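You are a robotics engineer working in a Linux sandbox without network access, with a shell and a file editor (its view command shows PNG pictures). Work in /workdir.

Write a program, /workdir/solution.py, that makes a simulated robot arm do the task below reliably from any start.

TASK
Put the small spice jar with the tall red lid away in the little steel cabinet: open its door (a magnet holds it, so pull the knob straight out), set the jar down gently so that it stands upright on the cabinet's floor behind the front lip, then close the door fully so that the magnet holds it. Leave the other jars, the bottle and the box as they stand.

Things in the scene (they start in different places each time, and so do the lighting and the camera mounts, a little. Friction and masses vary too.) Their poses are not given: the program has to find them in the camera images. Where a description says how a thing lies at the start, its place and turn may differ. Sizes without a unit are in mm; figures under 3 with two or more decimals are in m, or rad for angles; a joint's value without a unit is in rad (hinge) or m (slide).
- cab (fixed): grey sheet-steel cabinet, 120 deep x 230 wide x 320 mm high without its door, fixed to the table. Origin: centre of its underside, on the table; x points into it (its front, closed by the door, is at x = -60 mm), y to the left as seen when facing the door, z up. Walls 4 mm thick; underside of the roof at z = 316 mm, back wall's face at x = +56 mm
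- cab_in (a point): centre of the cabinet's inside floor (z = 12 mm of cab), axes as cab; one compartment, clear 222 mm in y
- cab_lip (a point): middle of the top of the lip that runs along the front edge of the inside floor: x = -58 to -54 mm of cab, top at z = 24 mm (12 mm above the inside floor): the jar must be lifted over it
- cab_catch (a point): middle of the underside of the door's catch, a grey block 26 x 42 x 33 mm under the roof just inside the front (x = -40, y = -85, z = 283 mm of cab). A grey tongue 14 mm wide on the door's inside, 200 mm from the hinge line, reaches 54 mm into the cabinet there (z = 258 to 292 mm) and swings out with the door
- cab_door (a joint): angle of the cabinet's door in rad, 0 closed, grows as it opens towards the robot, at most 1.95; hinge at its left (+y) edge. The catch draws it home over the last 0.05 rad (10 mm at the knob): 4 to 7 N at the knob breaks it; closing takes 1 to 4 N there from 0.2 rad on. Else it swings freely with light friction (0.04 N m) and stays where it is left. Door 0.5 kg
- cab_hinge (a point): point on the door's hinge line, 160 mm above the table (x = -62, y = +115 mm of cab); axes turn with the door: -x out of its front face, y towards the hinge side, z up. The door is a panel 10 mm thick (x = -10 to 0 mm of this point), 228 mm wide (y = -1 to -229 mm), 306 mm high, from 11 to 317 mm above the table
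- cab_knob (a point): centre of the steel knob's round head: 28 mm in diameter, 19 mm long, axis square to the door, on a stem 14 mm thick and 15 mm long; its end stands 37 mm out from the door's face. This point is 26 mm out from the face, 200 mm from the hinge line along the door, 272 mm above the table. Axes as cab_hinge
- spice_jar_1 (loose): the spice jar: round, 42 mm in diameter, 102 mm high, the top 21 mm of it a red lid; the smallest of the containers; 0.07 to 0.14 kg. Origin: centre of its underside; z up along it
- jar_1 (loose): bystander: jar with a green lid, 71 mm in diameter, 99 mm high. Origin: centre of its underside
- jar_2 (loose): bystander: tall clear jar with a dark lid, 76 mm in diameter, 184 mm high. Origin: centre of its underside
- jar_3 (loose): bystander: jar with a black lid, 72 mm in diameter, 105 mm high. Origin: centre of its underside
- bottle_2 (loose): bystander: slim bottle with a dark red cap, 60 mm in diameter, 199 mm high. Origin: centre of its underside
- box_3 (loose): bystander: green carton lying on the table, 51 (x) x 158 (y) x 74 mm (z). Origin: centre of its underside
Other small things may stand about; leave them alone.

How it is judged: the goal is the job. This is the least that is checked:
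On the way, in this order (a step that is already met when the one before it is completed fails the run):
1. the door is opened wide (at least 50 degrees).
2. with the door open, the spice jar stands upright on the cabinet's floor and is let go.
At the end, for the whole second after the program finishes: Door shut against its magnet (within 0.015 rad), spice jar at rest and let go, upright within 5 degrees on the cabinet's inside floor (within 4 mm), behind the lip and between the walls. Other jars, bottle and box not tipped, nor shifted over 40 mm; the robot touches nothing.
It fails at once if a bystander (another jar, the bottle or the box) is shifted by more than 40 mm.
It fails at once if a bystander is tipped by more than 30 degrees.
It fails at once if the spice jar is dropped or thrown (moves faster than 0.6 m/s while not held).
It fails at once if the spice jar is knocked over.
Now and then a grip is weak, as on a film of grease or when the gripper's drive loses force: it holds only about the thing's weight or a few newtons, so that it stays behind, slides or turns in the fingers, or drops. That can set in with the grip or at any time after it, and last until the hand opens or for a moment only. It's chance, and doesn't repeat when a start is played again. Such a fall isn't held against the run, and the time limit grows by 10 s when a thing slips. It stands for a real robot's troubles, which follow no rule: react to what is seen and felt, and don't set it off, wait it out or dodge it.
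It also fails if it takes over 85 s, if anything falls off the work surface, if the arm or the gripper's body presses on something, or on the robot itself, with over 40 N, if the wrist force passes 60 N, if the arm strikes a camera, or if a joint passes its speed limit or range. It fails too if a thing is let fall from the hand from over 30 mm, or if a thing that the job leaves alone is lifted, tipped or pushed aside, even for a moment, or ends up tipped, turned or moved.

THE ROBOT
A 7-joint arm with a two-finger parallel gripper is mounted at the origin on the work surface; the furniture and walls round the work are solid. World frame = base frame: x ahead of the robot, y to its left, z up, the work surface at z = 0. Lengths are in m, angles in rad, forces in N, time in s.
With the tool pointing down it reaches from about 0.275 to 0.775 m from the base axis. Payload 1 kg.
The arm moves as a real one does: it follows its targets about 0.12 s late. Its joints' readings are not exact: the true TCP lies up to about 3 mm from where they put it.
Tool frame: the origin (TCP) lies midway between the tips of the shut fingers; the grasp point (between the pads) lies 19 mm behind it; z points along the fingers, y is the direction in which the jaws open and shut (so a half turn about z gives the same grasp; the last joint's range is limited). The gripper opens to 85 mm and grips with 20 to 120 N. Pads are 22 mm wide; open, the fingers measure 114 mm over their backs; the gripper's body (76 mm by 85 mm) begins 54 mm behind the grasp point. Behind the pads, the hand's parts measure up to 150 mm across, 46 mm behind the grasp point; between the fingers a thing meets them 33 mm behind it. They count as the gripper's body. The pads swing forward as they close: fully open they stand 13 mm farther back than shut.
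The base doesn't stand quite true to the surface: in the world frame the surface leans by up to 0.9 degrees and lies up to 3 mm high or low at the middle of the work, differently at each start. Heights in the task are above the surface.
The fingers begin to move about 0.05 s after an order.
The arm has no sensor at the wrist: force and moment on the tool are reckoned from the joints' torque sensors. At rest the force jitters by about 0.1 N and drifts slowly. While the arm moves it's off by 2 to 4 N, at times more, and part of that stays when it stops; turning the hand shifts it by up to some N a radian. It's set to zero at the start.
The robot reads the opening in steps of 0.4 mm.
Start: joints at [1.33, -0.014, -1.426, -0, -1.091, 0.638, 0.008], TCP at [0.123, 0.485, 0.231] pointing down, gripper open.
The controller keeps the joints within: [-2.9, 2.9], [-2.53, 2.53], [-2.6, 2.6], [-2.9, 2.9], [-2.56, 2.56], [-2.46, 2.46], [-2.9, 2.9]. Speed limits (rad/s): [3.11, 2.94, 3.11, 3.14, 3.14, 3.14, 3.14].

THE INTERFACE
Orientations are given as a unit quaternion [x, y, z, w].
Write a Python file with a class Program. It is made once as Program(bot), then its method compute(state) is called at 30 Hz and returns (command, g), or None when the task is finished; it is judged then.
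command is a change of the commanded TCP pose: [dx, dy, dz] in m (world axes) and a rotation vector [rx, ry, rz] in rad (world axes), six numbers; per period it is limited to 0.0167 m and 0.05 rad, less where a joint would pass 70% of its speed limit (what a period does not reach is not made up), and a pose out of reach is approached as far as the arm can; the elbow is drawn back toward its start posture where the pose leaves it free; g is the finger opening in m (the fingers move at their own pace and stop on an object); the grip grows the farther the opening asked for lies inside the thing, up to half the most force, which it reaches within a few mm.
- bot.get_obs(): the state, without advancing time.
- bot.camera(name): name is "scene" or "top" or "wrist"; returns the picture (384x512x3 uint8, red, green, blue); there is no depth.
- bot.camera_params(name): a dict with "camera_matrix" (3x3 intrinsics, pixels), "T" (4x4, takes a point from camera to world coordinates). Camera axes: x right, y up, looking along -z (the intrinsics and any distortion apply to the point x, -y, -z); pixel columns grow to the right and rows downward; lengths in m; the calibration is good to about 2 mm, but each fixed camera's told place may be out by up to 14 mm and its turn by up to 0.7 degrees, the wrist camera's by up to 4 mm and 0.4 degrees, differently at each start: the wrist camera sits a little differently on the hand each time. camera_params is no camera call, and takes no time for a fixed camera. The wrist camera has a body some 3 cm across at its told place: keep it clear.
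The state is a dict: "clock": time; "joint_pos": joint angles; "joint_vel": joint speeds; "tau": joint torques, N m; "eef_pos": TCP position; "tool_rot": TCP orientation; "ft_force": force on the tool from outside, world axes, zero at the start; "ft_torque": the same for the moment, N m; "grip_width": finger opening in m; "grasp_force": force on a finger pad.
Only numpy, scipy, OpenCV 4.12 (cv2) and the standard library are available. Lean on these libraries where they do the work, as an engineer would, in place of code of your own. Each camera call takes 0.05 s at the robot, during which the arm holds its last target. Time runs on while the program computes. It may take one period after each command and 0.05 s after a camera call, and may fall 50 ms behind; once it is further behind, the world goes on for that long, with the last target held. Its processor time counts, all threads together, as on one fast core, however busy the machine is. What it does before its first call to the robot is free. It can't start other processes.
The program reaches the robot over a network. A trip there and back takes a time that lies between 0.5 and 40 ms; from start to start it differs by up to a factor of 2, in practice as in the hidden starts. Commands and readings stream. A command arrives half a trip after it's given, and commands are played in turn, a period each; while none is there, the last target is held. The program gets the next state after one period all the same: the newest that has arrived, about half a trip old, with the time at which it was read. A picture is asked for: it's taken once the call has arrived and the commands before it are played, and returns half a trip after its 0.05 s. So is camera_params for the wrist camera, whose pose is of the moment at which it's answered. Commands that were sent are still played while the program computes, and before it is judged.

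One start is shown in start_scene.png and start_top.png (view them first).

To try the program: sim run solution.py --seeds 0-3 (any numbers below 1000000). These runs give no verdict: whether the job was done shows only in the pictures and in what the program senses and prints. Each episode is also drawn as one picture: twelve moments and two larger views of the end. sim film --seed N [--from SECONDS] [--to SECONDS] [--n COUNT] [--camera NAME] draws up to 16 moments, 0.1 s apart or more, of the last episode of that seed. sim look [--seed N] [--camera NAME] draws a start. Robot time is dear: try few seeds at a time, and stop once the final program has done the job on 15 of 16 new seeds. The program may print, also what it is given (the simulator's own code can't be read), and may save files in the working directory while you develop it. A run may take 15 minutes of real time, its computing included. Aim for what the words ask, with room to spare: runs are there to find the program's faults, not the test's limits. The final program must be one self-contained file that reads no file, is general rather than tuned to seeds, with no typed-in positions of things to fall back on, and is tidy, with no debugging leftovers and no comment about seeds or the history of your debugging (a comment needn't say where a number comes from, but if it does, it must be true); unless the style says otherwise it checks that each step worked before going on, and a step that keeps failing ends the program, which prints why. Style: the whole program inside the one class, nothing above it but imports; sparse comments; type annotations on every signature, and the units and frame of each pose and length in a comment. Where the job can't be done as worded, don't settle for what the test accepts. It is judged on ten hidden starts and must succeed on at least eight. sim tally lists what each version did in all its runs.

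View /workdir/start_scene.png

View /workdir/start_top.png

```bash
cd /workdir; ls -la; sim --help; sim run --help; sim look --help; sim film --help; nproc; python3 -V; python3 -c "import matplotlib"
```

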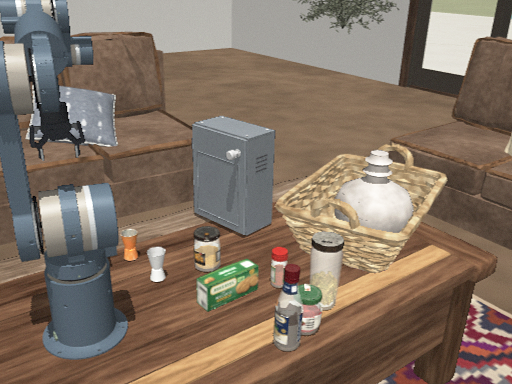

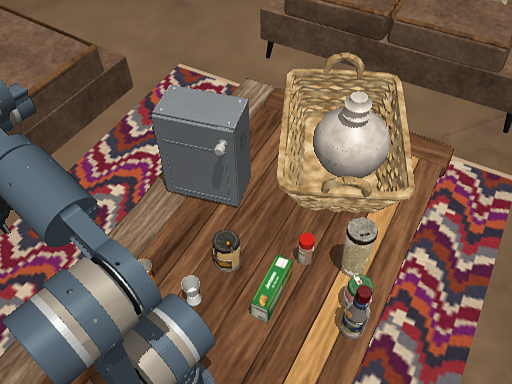

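```text
total 688
drwxr-xr-x  3 agent agent   4096 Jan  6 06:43 .
drwxr-xr-x 23 root  root    4096 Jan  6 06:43 ..
drwxr-xr-x  2 agent agent   4096 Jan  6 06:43 pics
-rw-r--r--  1 agent agent 347785 Jan  1  1970 start_scene.png
-rw-r--r--  1 agent agent 340860 Jan  1  1970 start_top.png
usage: sim [-h] {run,look,film,tally} ...

positional arguments:
  {run,look,film,tally}

options:
  -h, --help            show this help message and exit
usage: sim run [-h] [--seeds SEEDS] [--film] program

positional arguments:
  program

options:
  -h, --help     show this help message and exit
  --seeds SEEDS
  --film
usage: sim look [-h] [--seed SEED] [--camera CAMERA]

options:
  -h, --help       show this help message and exit
  --seed SEED
  --camera CAMERA
usage: sim film [-h] [--seed SEED] [--from START] [--to STOP] [--n N]
                [--camera CAMERA]

options:
  -h, --help       show this help message and exit
  --seed SEED
  --from START
  --to STOP
  --n N
  --camera CAMERA
4
Python 3.13.15
Traceback (most recent call last):
  File "<string>", line 1, in <module>
    import matplotlib
ModuleNotFoundError: No module named 'matplotlib'
```

```bash
cd /workdir; for s in 0 1 2 3 4 5; do sim look --seed $s; done; sim look --seed 0 --camera wrist; ls -la pics; sim tally
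```

```text
picture: /workdir/pics/look_1.png
picture: /workdir/pics/look_2.png
picture: /workdir/pics/look_3.png
picture: /workdir/pics/look_4.png
picture: /workdir/pics/look_5.png
picture: /workdir/pics/look_6.png
picture: /workdir/pics/look_7.png
total 2372
drwxr-xr-x 2 agent agent   4096 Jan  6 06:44 .
drwxr-xr-x 3 agent agent   4096 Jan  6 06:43 ..
-rw-r--r-- 1 agent agent 345216 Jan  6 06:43 look_1.png
-rw-r--r-- 1 agent agent 347624 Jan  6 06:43 look_2.png
-rw-r--r-- 1 agent agent 351482 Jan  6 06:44 look_3.png
-rw-r--r-- 1 agent agent 350897 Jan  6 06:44 look_4.png
-rw-r--r-- 1 agent agent 353628 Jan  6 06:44 look_5.png
-rw-r--r-- 1 agent agent 359434 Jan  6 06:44 look_6.png
-rw-r--r-- 1 agent agent 301111 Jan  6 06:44 look_7.png
no runs yet
```

```bash
cd /workdir; cat > mont.py <<'E'
import sys,cv2,numpy as np
def mont(files,out,cols=3,scale=1):
    ims=[cv2.imread(f) if isinstance(f,str) else f for f in files]
    ims=[cv2.resize(i,None,fx=scale,fy=scale,interpolation=cv2.INTER_CUBIC) for i in ims]
    while len(ims)%cols: ims.append(np.zeros_like(ims[0]))
    cv2.imwrite(out,np.vstack([np.hstack(ims[i:i+cols]) for i in range(0,len(ims),cols)]))
if __name__=='__main__':
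    mont(sys.argv[4:],sys.argv[1],int(sys.argv[2]),float(sys.argv[3]))
E
python3 mont.py m.png 3 1 pics/look_[1-7].png
```

View /workdir/m.png

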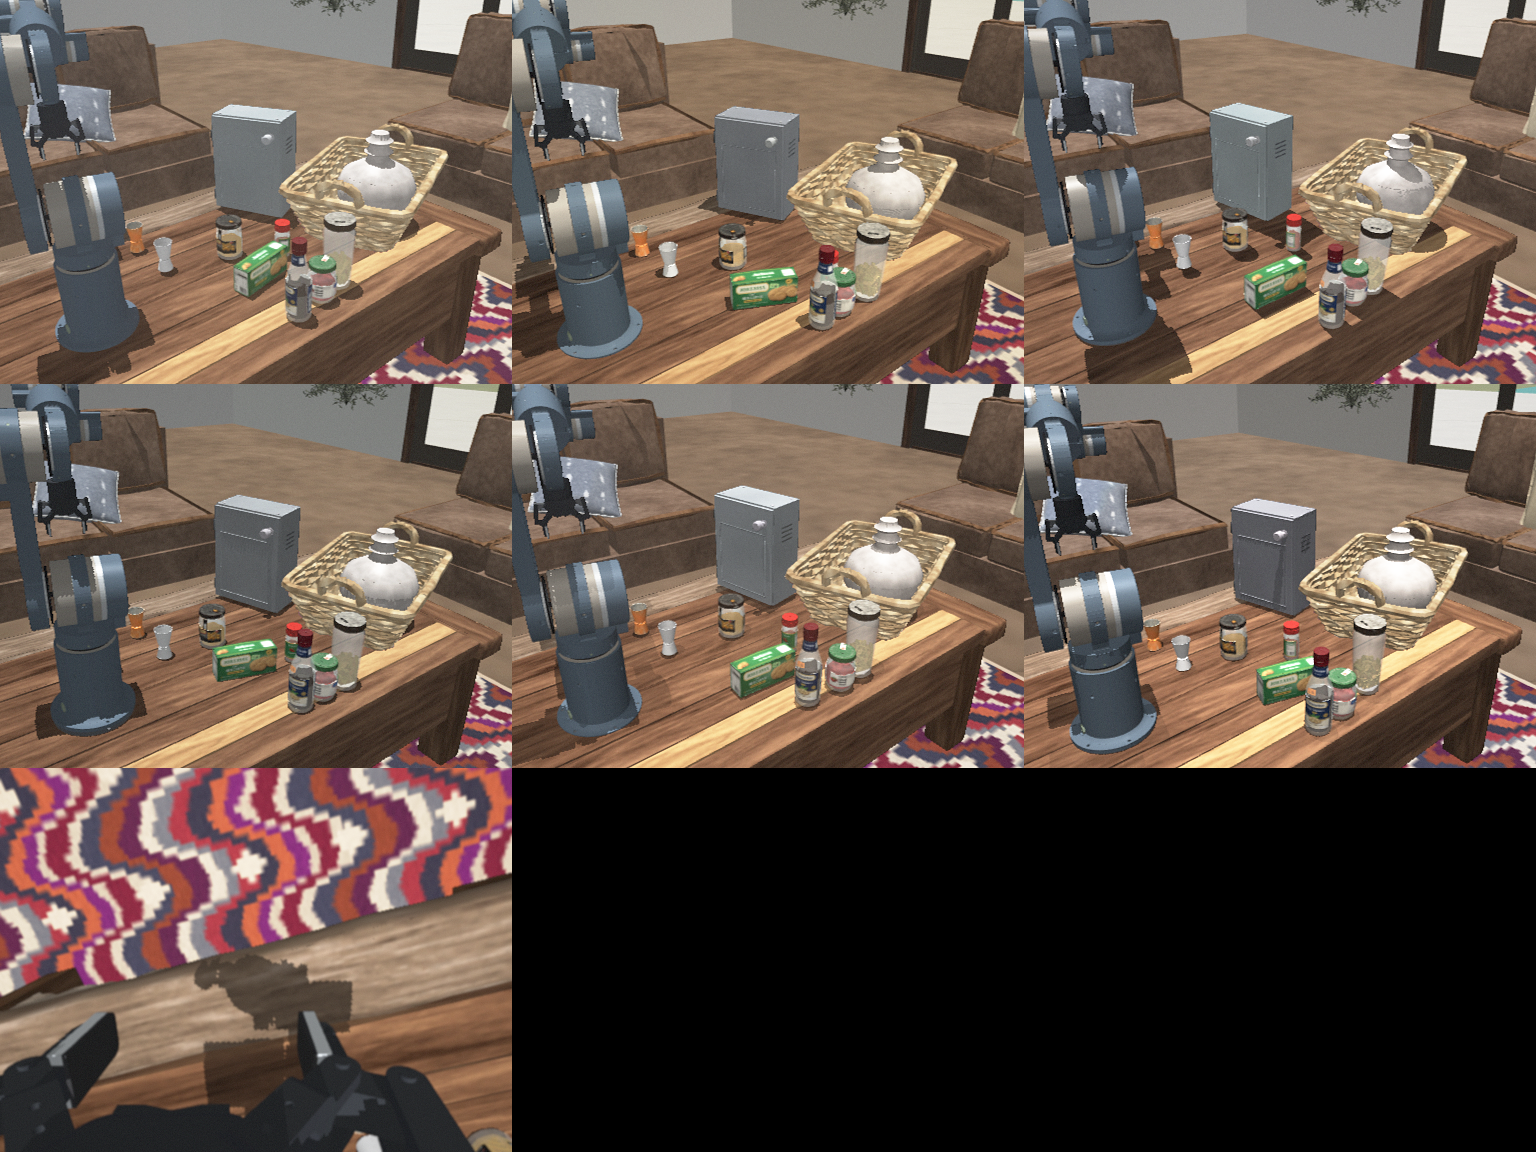

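```bash
cd /workdir; mkdir -p d; cat > probe.py <<'E'
import numpy as np, cv2, pickle, os, time
class Program:
    def __init__(s,bot):
        s.bot=bot
        d={'obs':bot.get_obs()}
        for c in ('scene','top','wrist'):
            d[c]=bot.camera(c); d[c+'_p']=bot.camera_params(c)
        n=len([f for f in os.listdir('/workdir/d') if f.startswith('start')])
        pickle.dump(d,open(f'/workdir/d/start{n}_{os.getpid()}.pkl','wb'))
        np.set_printoptions(precision=4,suppress=True)
        if n==0: print({k:v for k,v in d.items() if k not in('scene','top','wrist')})
        print(n)
    def compute(s,st): return None
E
sim run probe.py --seeds 0-11; ls d
```

```text
seed 0: ran (1.47 s)
  peaks (forces smoothed over 0.04 s; joint_speed as a share of its limit): {'wrist_N': 0.02, 'joint_speed': 0.0}
  printed:
    1
seed 1: ran (1.47 s)
  peaks (forces smoothed over 0.04 s; joint_speed as a share of its limit): {'wrist_N': 0.07, 'joint_speed': 0.0}
  printed:
    2
seed 2: ran (1.49 s)
  peaks (forces smoothed over 0.04 s; joint_speed as a share of its limit): {'wrist_N': 0.06, 'joint_speed': 0.0}
  printed:
    3
seed 3: ran (1.47 s)
  peaks (forces smoothed over 0.04 s; joint_speed as a share of its limit): {'wrist_N': 0.02, 'joint_speed': 0.0}
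  printed:
    {'obs': {'clock': 0.0, 'joint_pos': array([ 1.3296, -0.0137, -1.4268,  0.0001, -1.0915,  0.6384,  0.0076]), 'joint_vel': array([ 0.0005,  0.0017, -0.0001, -0.0015, -0.0004, -0.0014,  0.0002]), 'tau': array([  0.4106, -35.6758,  28.9363,  -1.0691,   1.9134,   0.067 ,
             0.0673]), 'eef_pos': array([0.123 , 0.4843, 0.2307]), 'tool_rot': array([ 0.7894,  0.6139, -0.0005,  0.0004]), 'ft_force': array([0., 0., 0.]), 'ft_torque': array([-0.0015, -0.0021, -0.0032]), 'grasp_force': 0.0, 'grip_width': 0.085536}, 'scene_p': {'camera_matrix': array([[507.1581,   0.    , 252.9653],
           [  0.    , 507.1581, 191.351 ],
           [  0.    ,   0.    ,   1.    ]]), 'T': array([[ 0.8075,  0.2123, -0.5503, -0.2835],
           [-0.5887,  0.3476, -0.7298, -0.9543],
           [ 0.0363,  0.9133,  0.4057,  0.7435],
           [ 0.    ,  0.    ,  0.    ,  1.    ]])}, 'top_p': {'camera_matrix': array([[513.0455,   0.    , 258.4688],
           [  0.    , 513.0455, 187.7814],
           [  0.    ,   0.    ,   1.    ]]), 'T': array([[ 0.487 ,  0.685 , -0.5419, -0.2397],
           [-0.8734,  0.3821, -0.3019, -0.357 ],
           [ 0.0003,  0.6203,  0.7843,  1.2349],
           [ 0.    ,  0.    ,  0.    ,  1.    ]])}, 'wrist_p': {'camera_matrix': array([[299.989 ,   0.    , 255.744 ],
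           [  0.    , 299.989 , 189.8729],
           [  0.    ,   0.    ,   1.    ]]), 'T': array([[ 0.969 ,  0.2375,  0.0676,  0.1649],
           [-0.2469,  0.9319,  0.2658,  0.5454],
           [ 0.0001, -0.2742,  0.9617,  0.3731],
           [ 0.    ,  0.    ,  0.    ,  1.    ]])}}
    0
seed 4: ran (1.47 s)
  peaks (forces smoothed over 0.04 s; joint_speed as a share of its limit): {'wrist_N': 0.06, 'joint_speed': 0.0}
  printed:
    4
seed 5: ran (1.47 s)
  peaks (forces smoothed over 0.04 s; joint_speed as a share of its limit): {'wrist_N': 0.07, 'joint_speed': 0.0}
  printed:
    5
seed 6: ran (1.48 s)
  peaks (forces smoothed over 0.04 s; joint_speed as a share of its limit): {'wrist_N': 0.02, 'joint_speed': 0.0}
  printed:
    6
seed 7: ran (1.48 s)
  peaks (forces smoothed over 0.04 s; joint_speed as a share of its limit): {'wrist_N': 0.08, 'joint_speed': 0.0}
  printed:
    7
seed 8: ran (1.48 s)
  peaks (forces smoothed over 0.04 s; joint_speed as a share of its limit): {'wrist_N': 0.07, 'joint_speed': 0.0}
  printed:
    9
seed 9: ran (1.47 s)
  peaks (forces smoothed over 0.04 s; joint_speed as a share of its limit): {'wrist_N': 0.02, 'joint_speed': 0.0}
  printed:
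    8
seed 10: ran (1.49 s)
  peaks (forces smoothed over 0.04 s; joint_speed as a share of its limit): {'wrist_N': 0.03, 'joint_speed': 0.0}
  printed:
    10
seed 11: ran (1.48 s)
  peaks (forces smoothed over 0.04 s; joint_speed as a share of its limit): {'wrist_N': 0.02, 'joint_speed': 0.0}
  printed:
    11
12 run
start0_992.pkl
start10_1071.pkl
start11_1074.pkl
start1_991.pkl
start2_993.pkl
start3_994.pkl
start4_1023.pkl
start5_1026.pkl
start6_1029.pkl
start7_1032.pkl
start8_1058.pkl
start9_1055.pkl
```

```bash
cd /workdir; cat > a.py <<'E'
import pickle,glob,numpy as np,cv2
from mont import mont
from scipy.spatial.transform import Rotation as R
np.set_printoptions(precision=4,suppress=True)
D=[pickle.load(open(glob.glob(f'd/start{i}_*')[0],'rb')) for i in range(12)]
mont([d['top'][...,::-1] for d in D],'m.png',4,1)
mont([d['scene'][...,::-1] for d in D],'m2.png',4,1)
for d in D:
    o=d['obs'];Rt=R.from_quat(o['tool_rot']).as_matrix();T=d['wrist_p']['T']
    print(Rt.T@(T[:3,3]-o['eef_pos']), (Rt.T@T[:3,:3]).ravel(), d['top_p']['T'][:3,3],d['wrist_p']['camera_matrix'][0,0])
print(Rt)
E
python3 a.py
```

View /workdir/m.png

View /workdir/m2.png

```text
[ 0.0694  0.0256 -0.1426] [-0.0007  0.962   0.2729  1.      0.0007  0.     -0.0002  0.2729 -0.962 ] [-0.2397 -0.357   1.2349] 299.9890203968349
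[ 0.0694  0.0256 -0.1425] [-0.0007  0.962   0.273   1.      0.0007  0.     -0.0002  0.273  -0.962 ] [-0.2183 -0.343   1.2292] 299.9890203968349
[ 0.0694  0.0256 -0.1426] [-0.0007  0.962   0.2729  1.      0.0007  0.     -0.0002  0.2729 -0.962 ] [-0.2136 -0.3394  1.2279] 299.9890203968349
[ 0.0694  0.0256 -0.1425] [-0.0007  0.962   0.2729  1.      0.0007  0.     -0.0002  0.2729 -0.962 ] [-0.2388 -0.3647  1.2498] 299.9890203968349
[ 0.0694  0.0256 -0.1426] [-0.0007  0.962   0.2729  1.      0.0007  0.     -0.0002  0.2729 -0.962 ] [-0.2142 -0.3401  1.2222] 299.9890203968349
[ 0.0694  0.0256 -0.1425] [-0.0007  0.962   0.273   1.      0.0007  0.     -0.0002  0.273  -0.962 ] [-0.2477 -0.3606  1.2384] 299.9890203968349
[ 0.0694  0.0256 -0.1426] [-0.0007  0.962   0.2729  1.      0.0007  0.     -0.0002  0.2729 -0.962 ] [-0.2303 -0.3646  1.26  ] 299.9890203968349
[ 0.0694  0.0256 -0.1425] [-0.0007  0.962   0.2729  1.      0.0007  0.     -0.0002  0.2729 -0.962 ] [-0.238  -0.3504  1.2091] 299.9890203968349
[ 0.0694  0.0256 -0.1425] [-0.0007  0.962   0.2729  1.      0.0007  0.     -0.0002  0.2729 -0.962 ] [-0.2327 -0.3382  1.2553] 299.9890203968349
[ 0.0694  0.0256 -0.1425] [-0.0007  0.962   0.2729  1.      0.0007  0.     -0.0002  0.2729 -0.962 ] [-0.2428 -0.3404  1.2481] 299.9890203968349
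[ 0.0694  0.0256 -0.1426] [-0.0007  0.962   0.2729  1.      0.0007  0.     -0.0002  0.2729 -0.962 ] [-0.222  -0.3602  1.2574] 299.9890203968349
[ 0.0694  0.0256 -0.1425] [-0.0007  0.962   0.2729  1.      0.0007  0.     -0.0002  0.2729 -0.962 ] [-0.2586 -0.3402  1.2148] 299.9890203968349
[[ 0.2462  0.9692 -0.0004]
 [ 0.9692 -0.2462 -0.0013]
 [-0.0013 -0.     -1.    ]]
```

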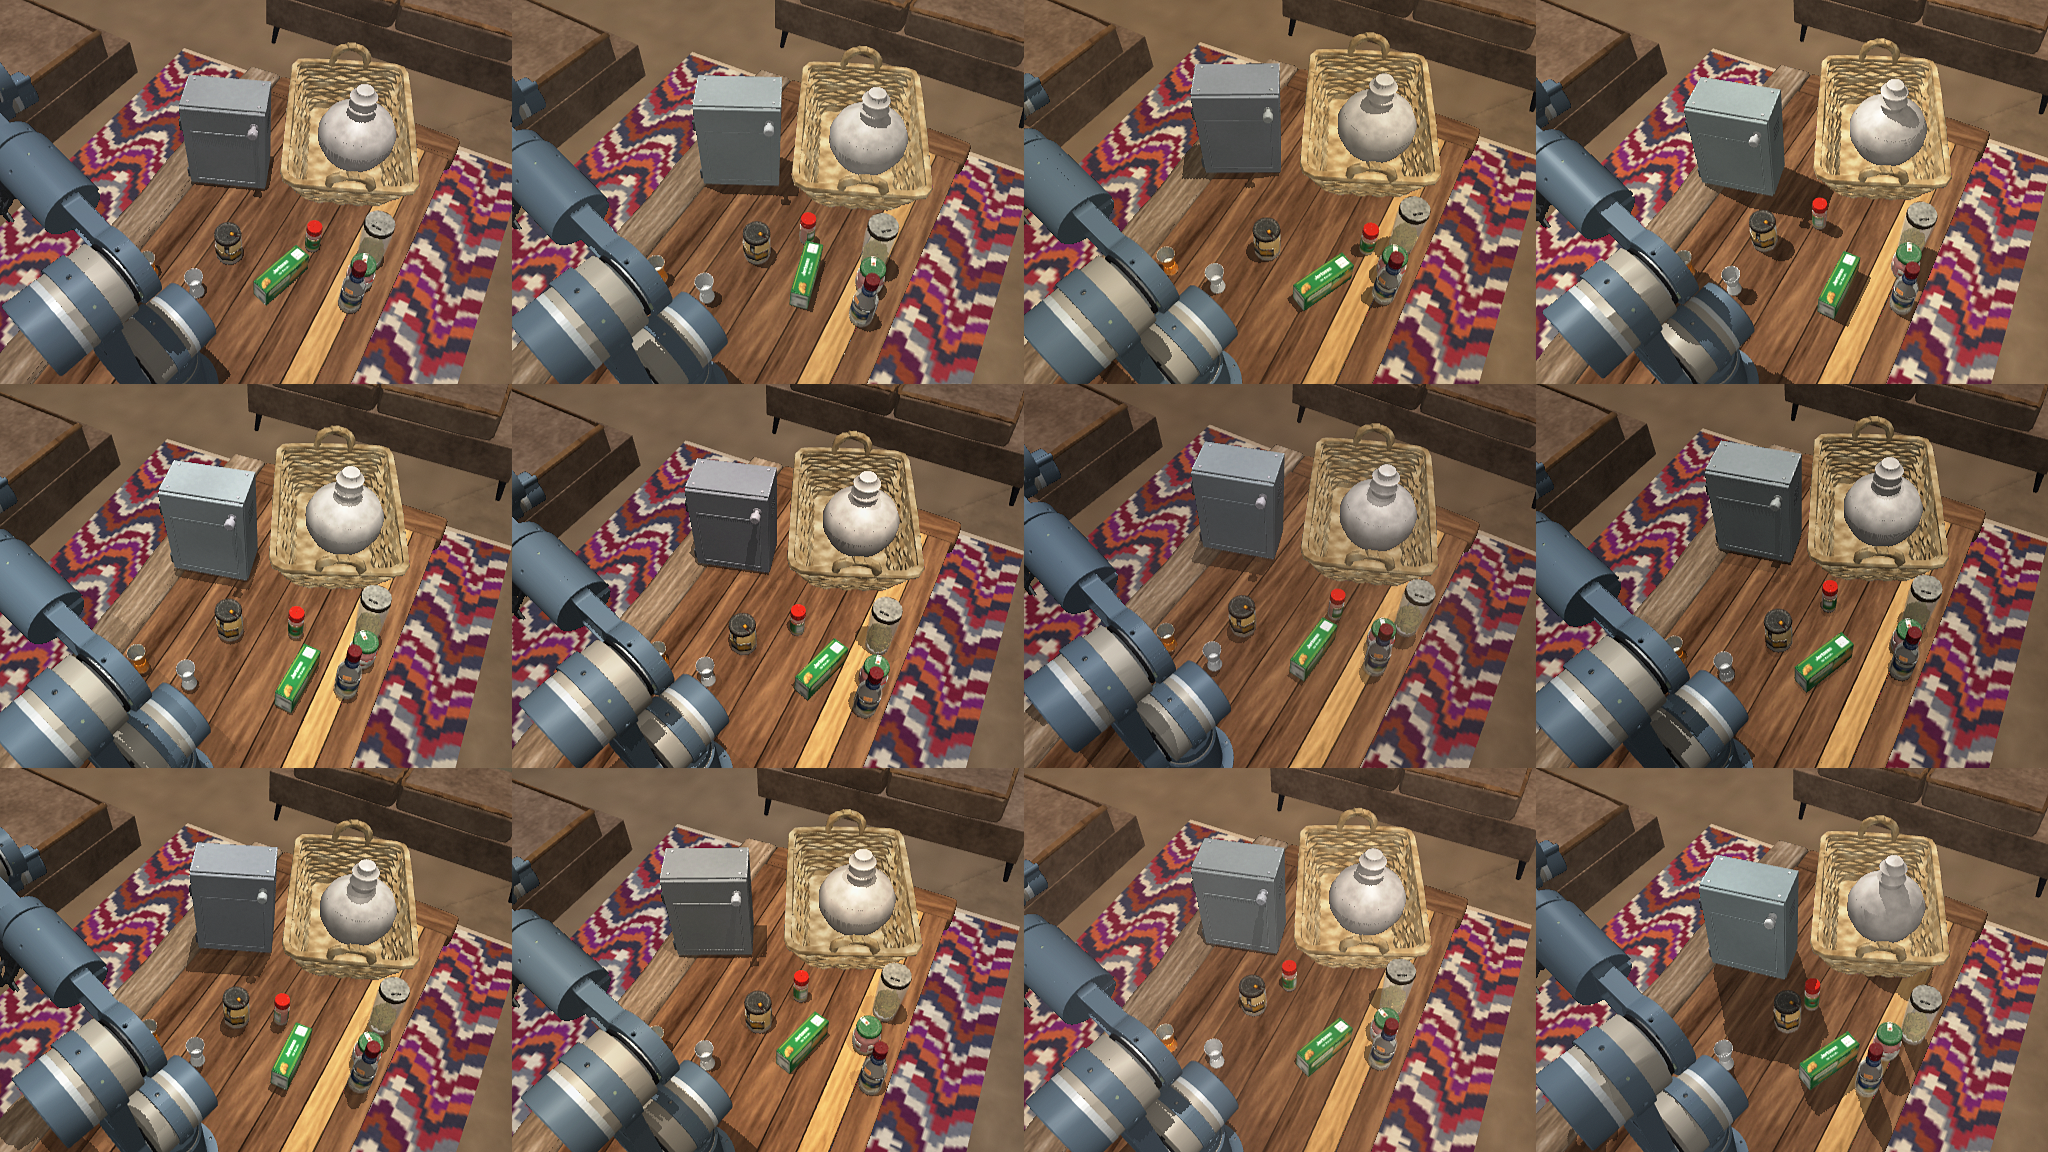

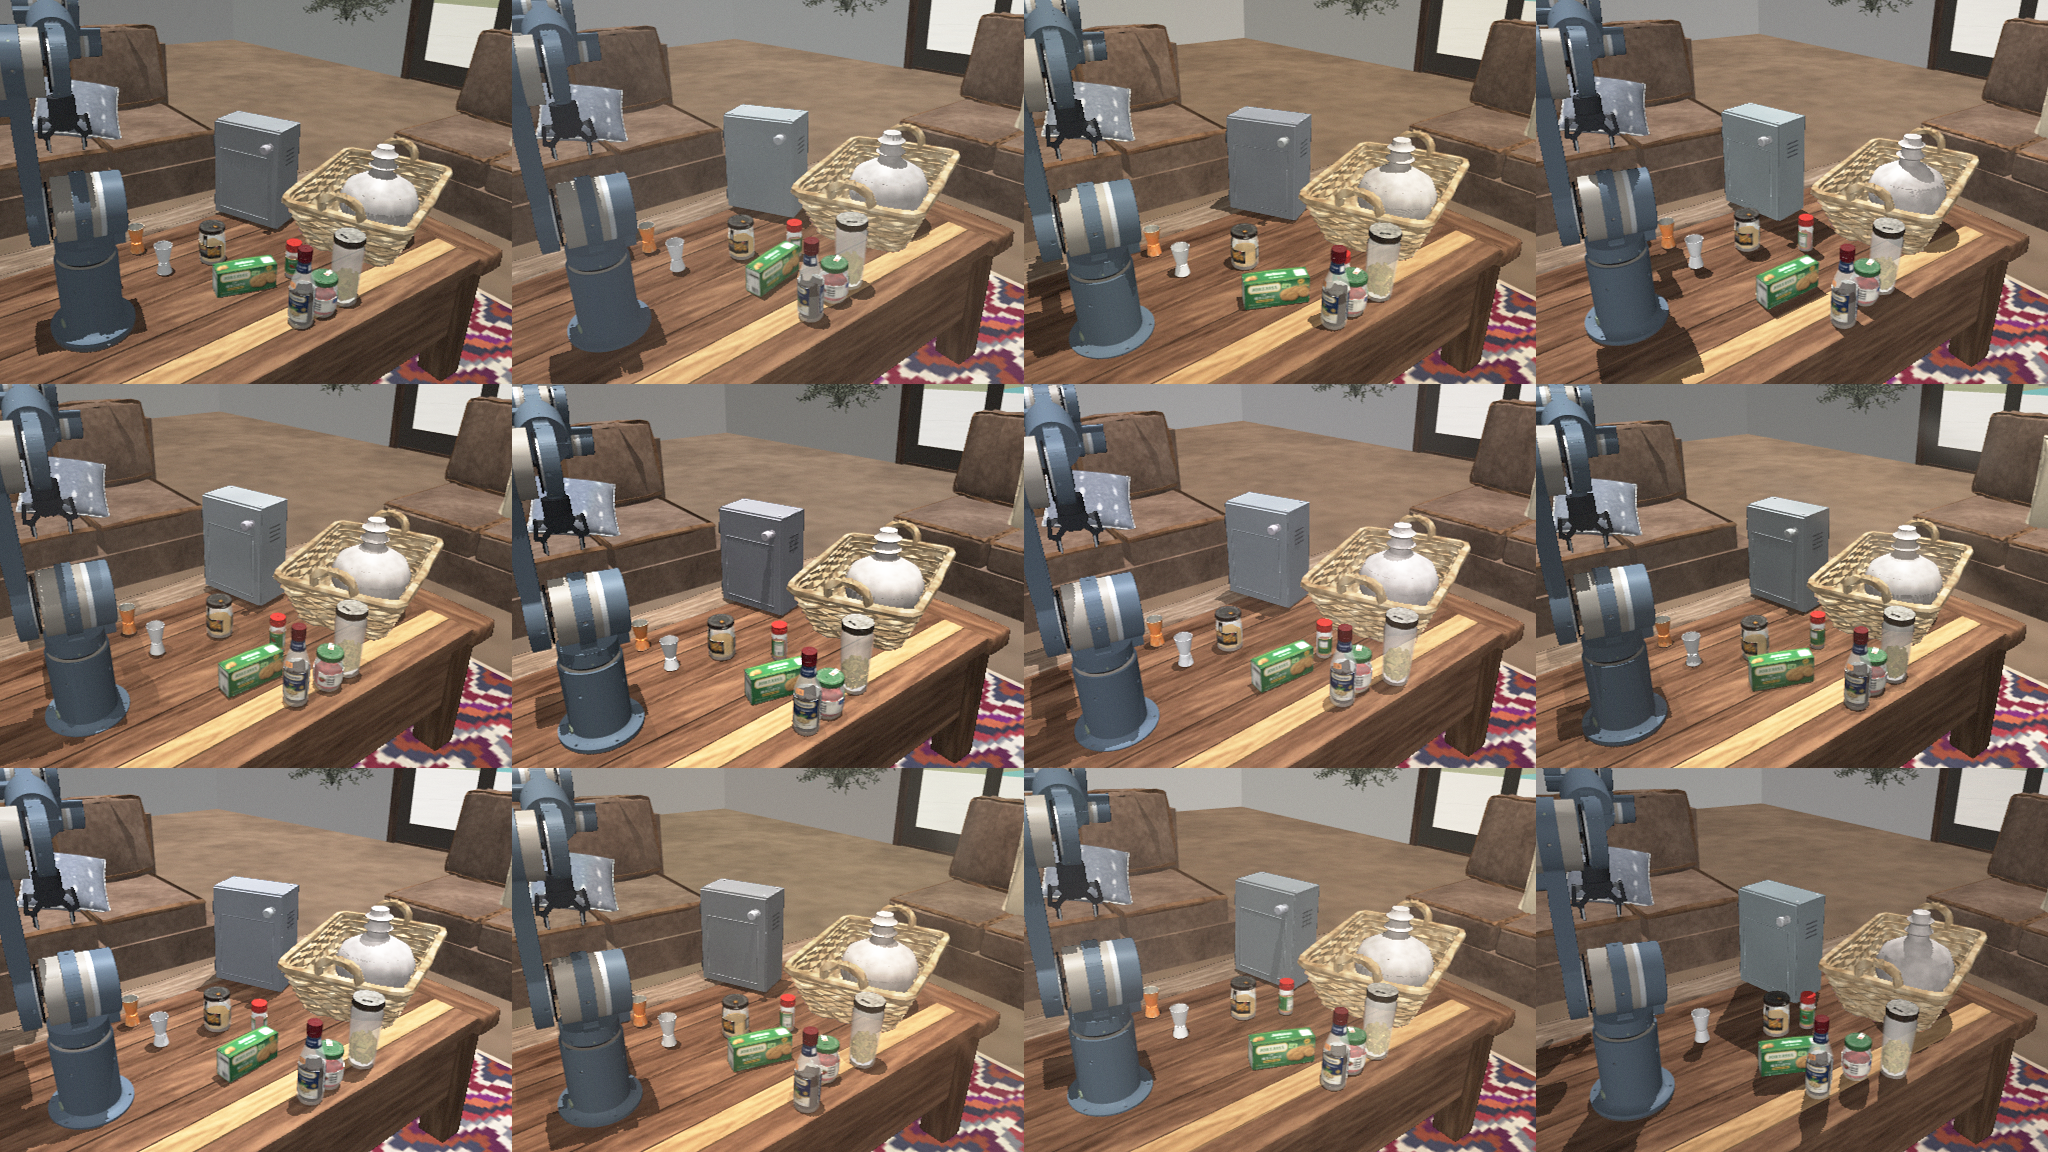

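```bash
cd /workdir; cat > lib.py <<'E'
import pickle,glob,numpy as np,cv2
from mont import mont
from scipy.spatial.transform import Rotation as R
np.set_printoptions(precision=4,suppress=True,linewidth=160)
def starts(): return [pickle.load(open(glob.glob(f'd/start{i}_*')[0],'rb')) for i in range(12)]
def proj(p,P):
    T=p['T'];K=p['camera_matrix'];c=(np.asarray(P)-T[:3,3])@T[:3,:3]*[1,-1,-1]
    u=c@K.T;return u[...,:2]/u[...,2:]
def back(p,uv,z):
    T=p['T'];K=p['camera_matrix'];d=T[:3,:3]@(np.linalg.inv(K)@[uv[0],uv[1],1]*[1,-1,-1])
    return T[:3,3]+d*(z-T[2,3])/d[2]
E
cat > a.py <<'E'
from lib import *
D=starts()
out=[]
for d in D:
    # plan view on the z=0.1 plane
    xs,ys=np.meshgrid(np.arange(0,1.0,.002),np.arange(.55,-.5,-.002))
    P=np.stack([xs,ys,0*xs+.1],-1);uv=proj(d['top_p'],P).astype(np.float32)
    im=cv2.remap(d['top'][...,::-1].copy(),uv[...,0],uv[...,1],cv2.INTER_CUBIC)
    for k in range(0,11): cv2.line(im,(k*50,0),(k*50,600),(255,255,255),1); cv2.line(im,(0,25+k*50),(500,25+k*50),(255,255,255) if k!=5 else (0,255,255),1)
    out.append(im)
mont(out,'m.png',4,1)
d=D[0]
for uv in [(180,107),(268,111),(271,80),(187,76)]: print(back(d['top_p'],uv,.32))
E
python3 a.py
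cat > probe2.py <<'E'
import numpy as np, pickle
from scipy.spatial.transform import Rotation as R
class Program:
    def __init__(s,bot):
        s.bot=bot; s.log=[]; s.g=s.run(); s.st=bot.get_obs(); s.pics=[]
        s.p=s.st['eef_pos'].copy(); s.R=R.from_quat(s.st['tool_rot'])
    def ori(s,yaw,pitch,roll=0):
        return R.from_euler('ZY',[yaw,-pitch],degrees=True)*R.from_matrix(np.diag([1,-1,-1]))*R.from_euler('z',roll,degrees=True)
    def mv(s,p,Rg,T):
        n=int(T*30); p0=s.p.copy(); R0=s.R; rv=(Rg*R0.inv()).as_rotvec()
        for i in range(1,n+1):
            a=(1-np.cos(np.pi*i/n))/2
            pn=p0+a*(np.array(p)-p0); Rn=R.from_rotvec(a*rv)*R0
            c=np.r_[pn-s.p,(Rn*s.R.inv()).as_rotvec()]; s.p=pn; s.R=Rn
            yield c,0.085
        for i in range(10): yield np.zeros(6),0.085
        print(np.round(s.st['eef_pos']-s.p,4),np.round(s.st['joint_pos'],2),np.round(s.st['ft_force'],1))
        s.pics.append({'obs':s.st,**{c:s.bot.camera(c) for c in('wrist','scene','top')},**{c+'_p':s.bot.camera_params(c) for c in('wrist','scene','top')}})
    def run(s):
        yield from s.mv([.15,.45,.42],s.ori(60,0),1.5)
        yield from s.mv([.35,.25,.42],s.ori(30,30),2)
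        yield from s.mv([.40,.1,.36],s.ori(20,50),1.5)
        yield from s.mv([.42,.1,.33],s.ori(20,75),1.5)
        yield from s.mv([.42,-.1,.35],s.ori(-20,45,40),2)
        yield from s.mv([.42,-.15,.3],s.ori(30,30,-20),2)
        yield from s.mv([.42,-.15,.3],s.ori(-20,0,0),2)
    def compute(s,st):
        s.st=st; s.log.append((st,s.p.copy()))
        r=next(s.g,None)
        if r is None: pickle.dump((s.log,s.pics),open('/workdir/d/kin.pkl','wb'))
        return r
E
sim run probe2.py --seeds 3
```

View /workdir/m.png

```text
[0.5267 0.3034 0.32  ]
[0.6249 0.0966 0.32  ]
[0.7363 0.1478 0.32  ]
[0.6387 0.3572 0.32  ]
seed 3: ran (17.42 s)
  peaks (forces smoothed over 0.04 s; joint_speed as a share of its limit): {'wrist_N': 0.86, 'joint_speed': 0.66}
  printed:
    [-0.0003 -0.0001  0.0008] [ 1.26 -0.01 -1.03  0.   -1.14  0.98  0.21] [-0.3 -1.4 -1.4]
    [-0.0001  0.0001  0.0004] [ 0.74 -0.67 -1.63 -0.11 -1.25  0.43  0.18] [-0.7 -0.9 -0.5]
    [ 0.     -0.0002  0.0001] [-0.15 -1.23 -2.17  0.38 -1.34  0.07 -0.41] [ 0.1 -1.1 -0. ]
    [ 0.0005 -0.0008  0.0014] [-0.91 -1.2  -2.6   1.25 -2.19 -0.87 -1.32] [-0.6 -2.8 -0.1]
    [-0.0069  0.0298 -0.0158] [ 0.06 -0.97 -2.06 -0.22 -1.77 -0.58  0.86] [-1.8 -2.9 -0.9]
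    [-0.0072  0.0306 -0.0163] [-0.82 -0.3  -1.64  0.53 -1.5   0.28 -1.71] [-0.4 -0.7 -1.5]
    [-0.0082  0.0317 -0.0164] [-0.39 -0.21 -1.47  0.12 -1.32  0.54 -0.11] [ 0.9 -3.3 -0.9]
seed 3 drawn, picture: /workdir/pics/film_13_3.png
1 run
```

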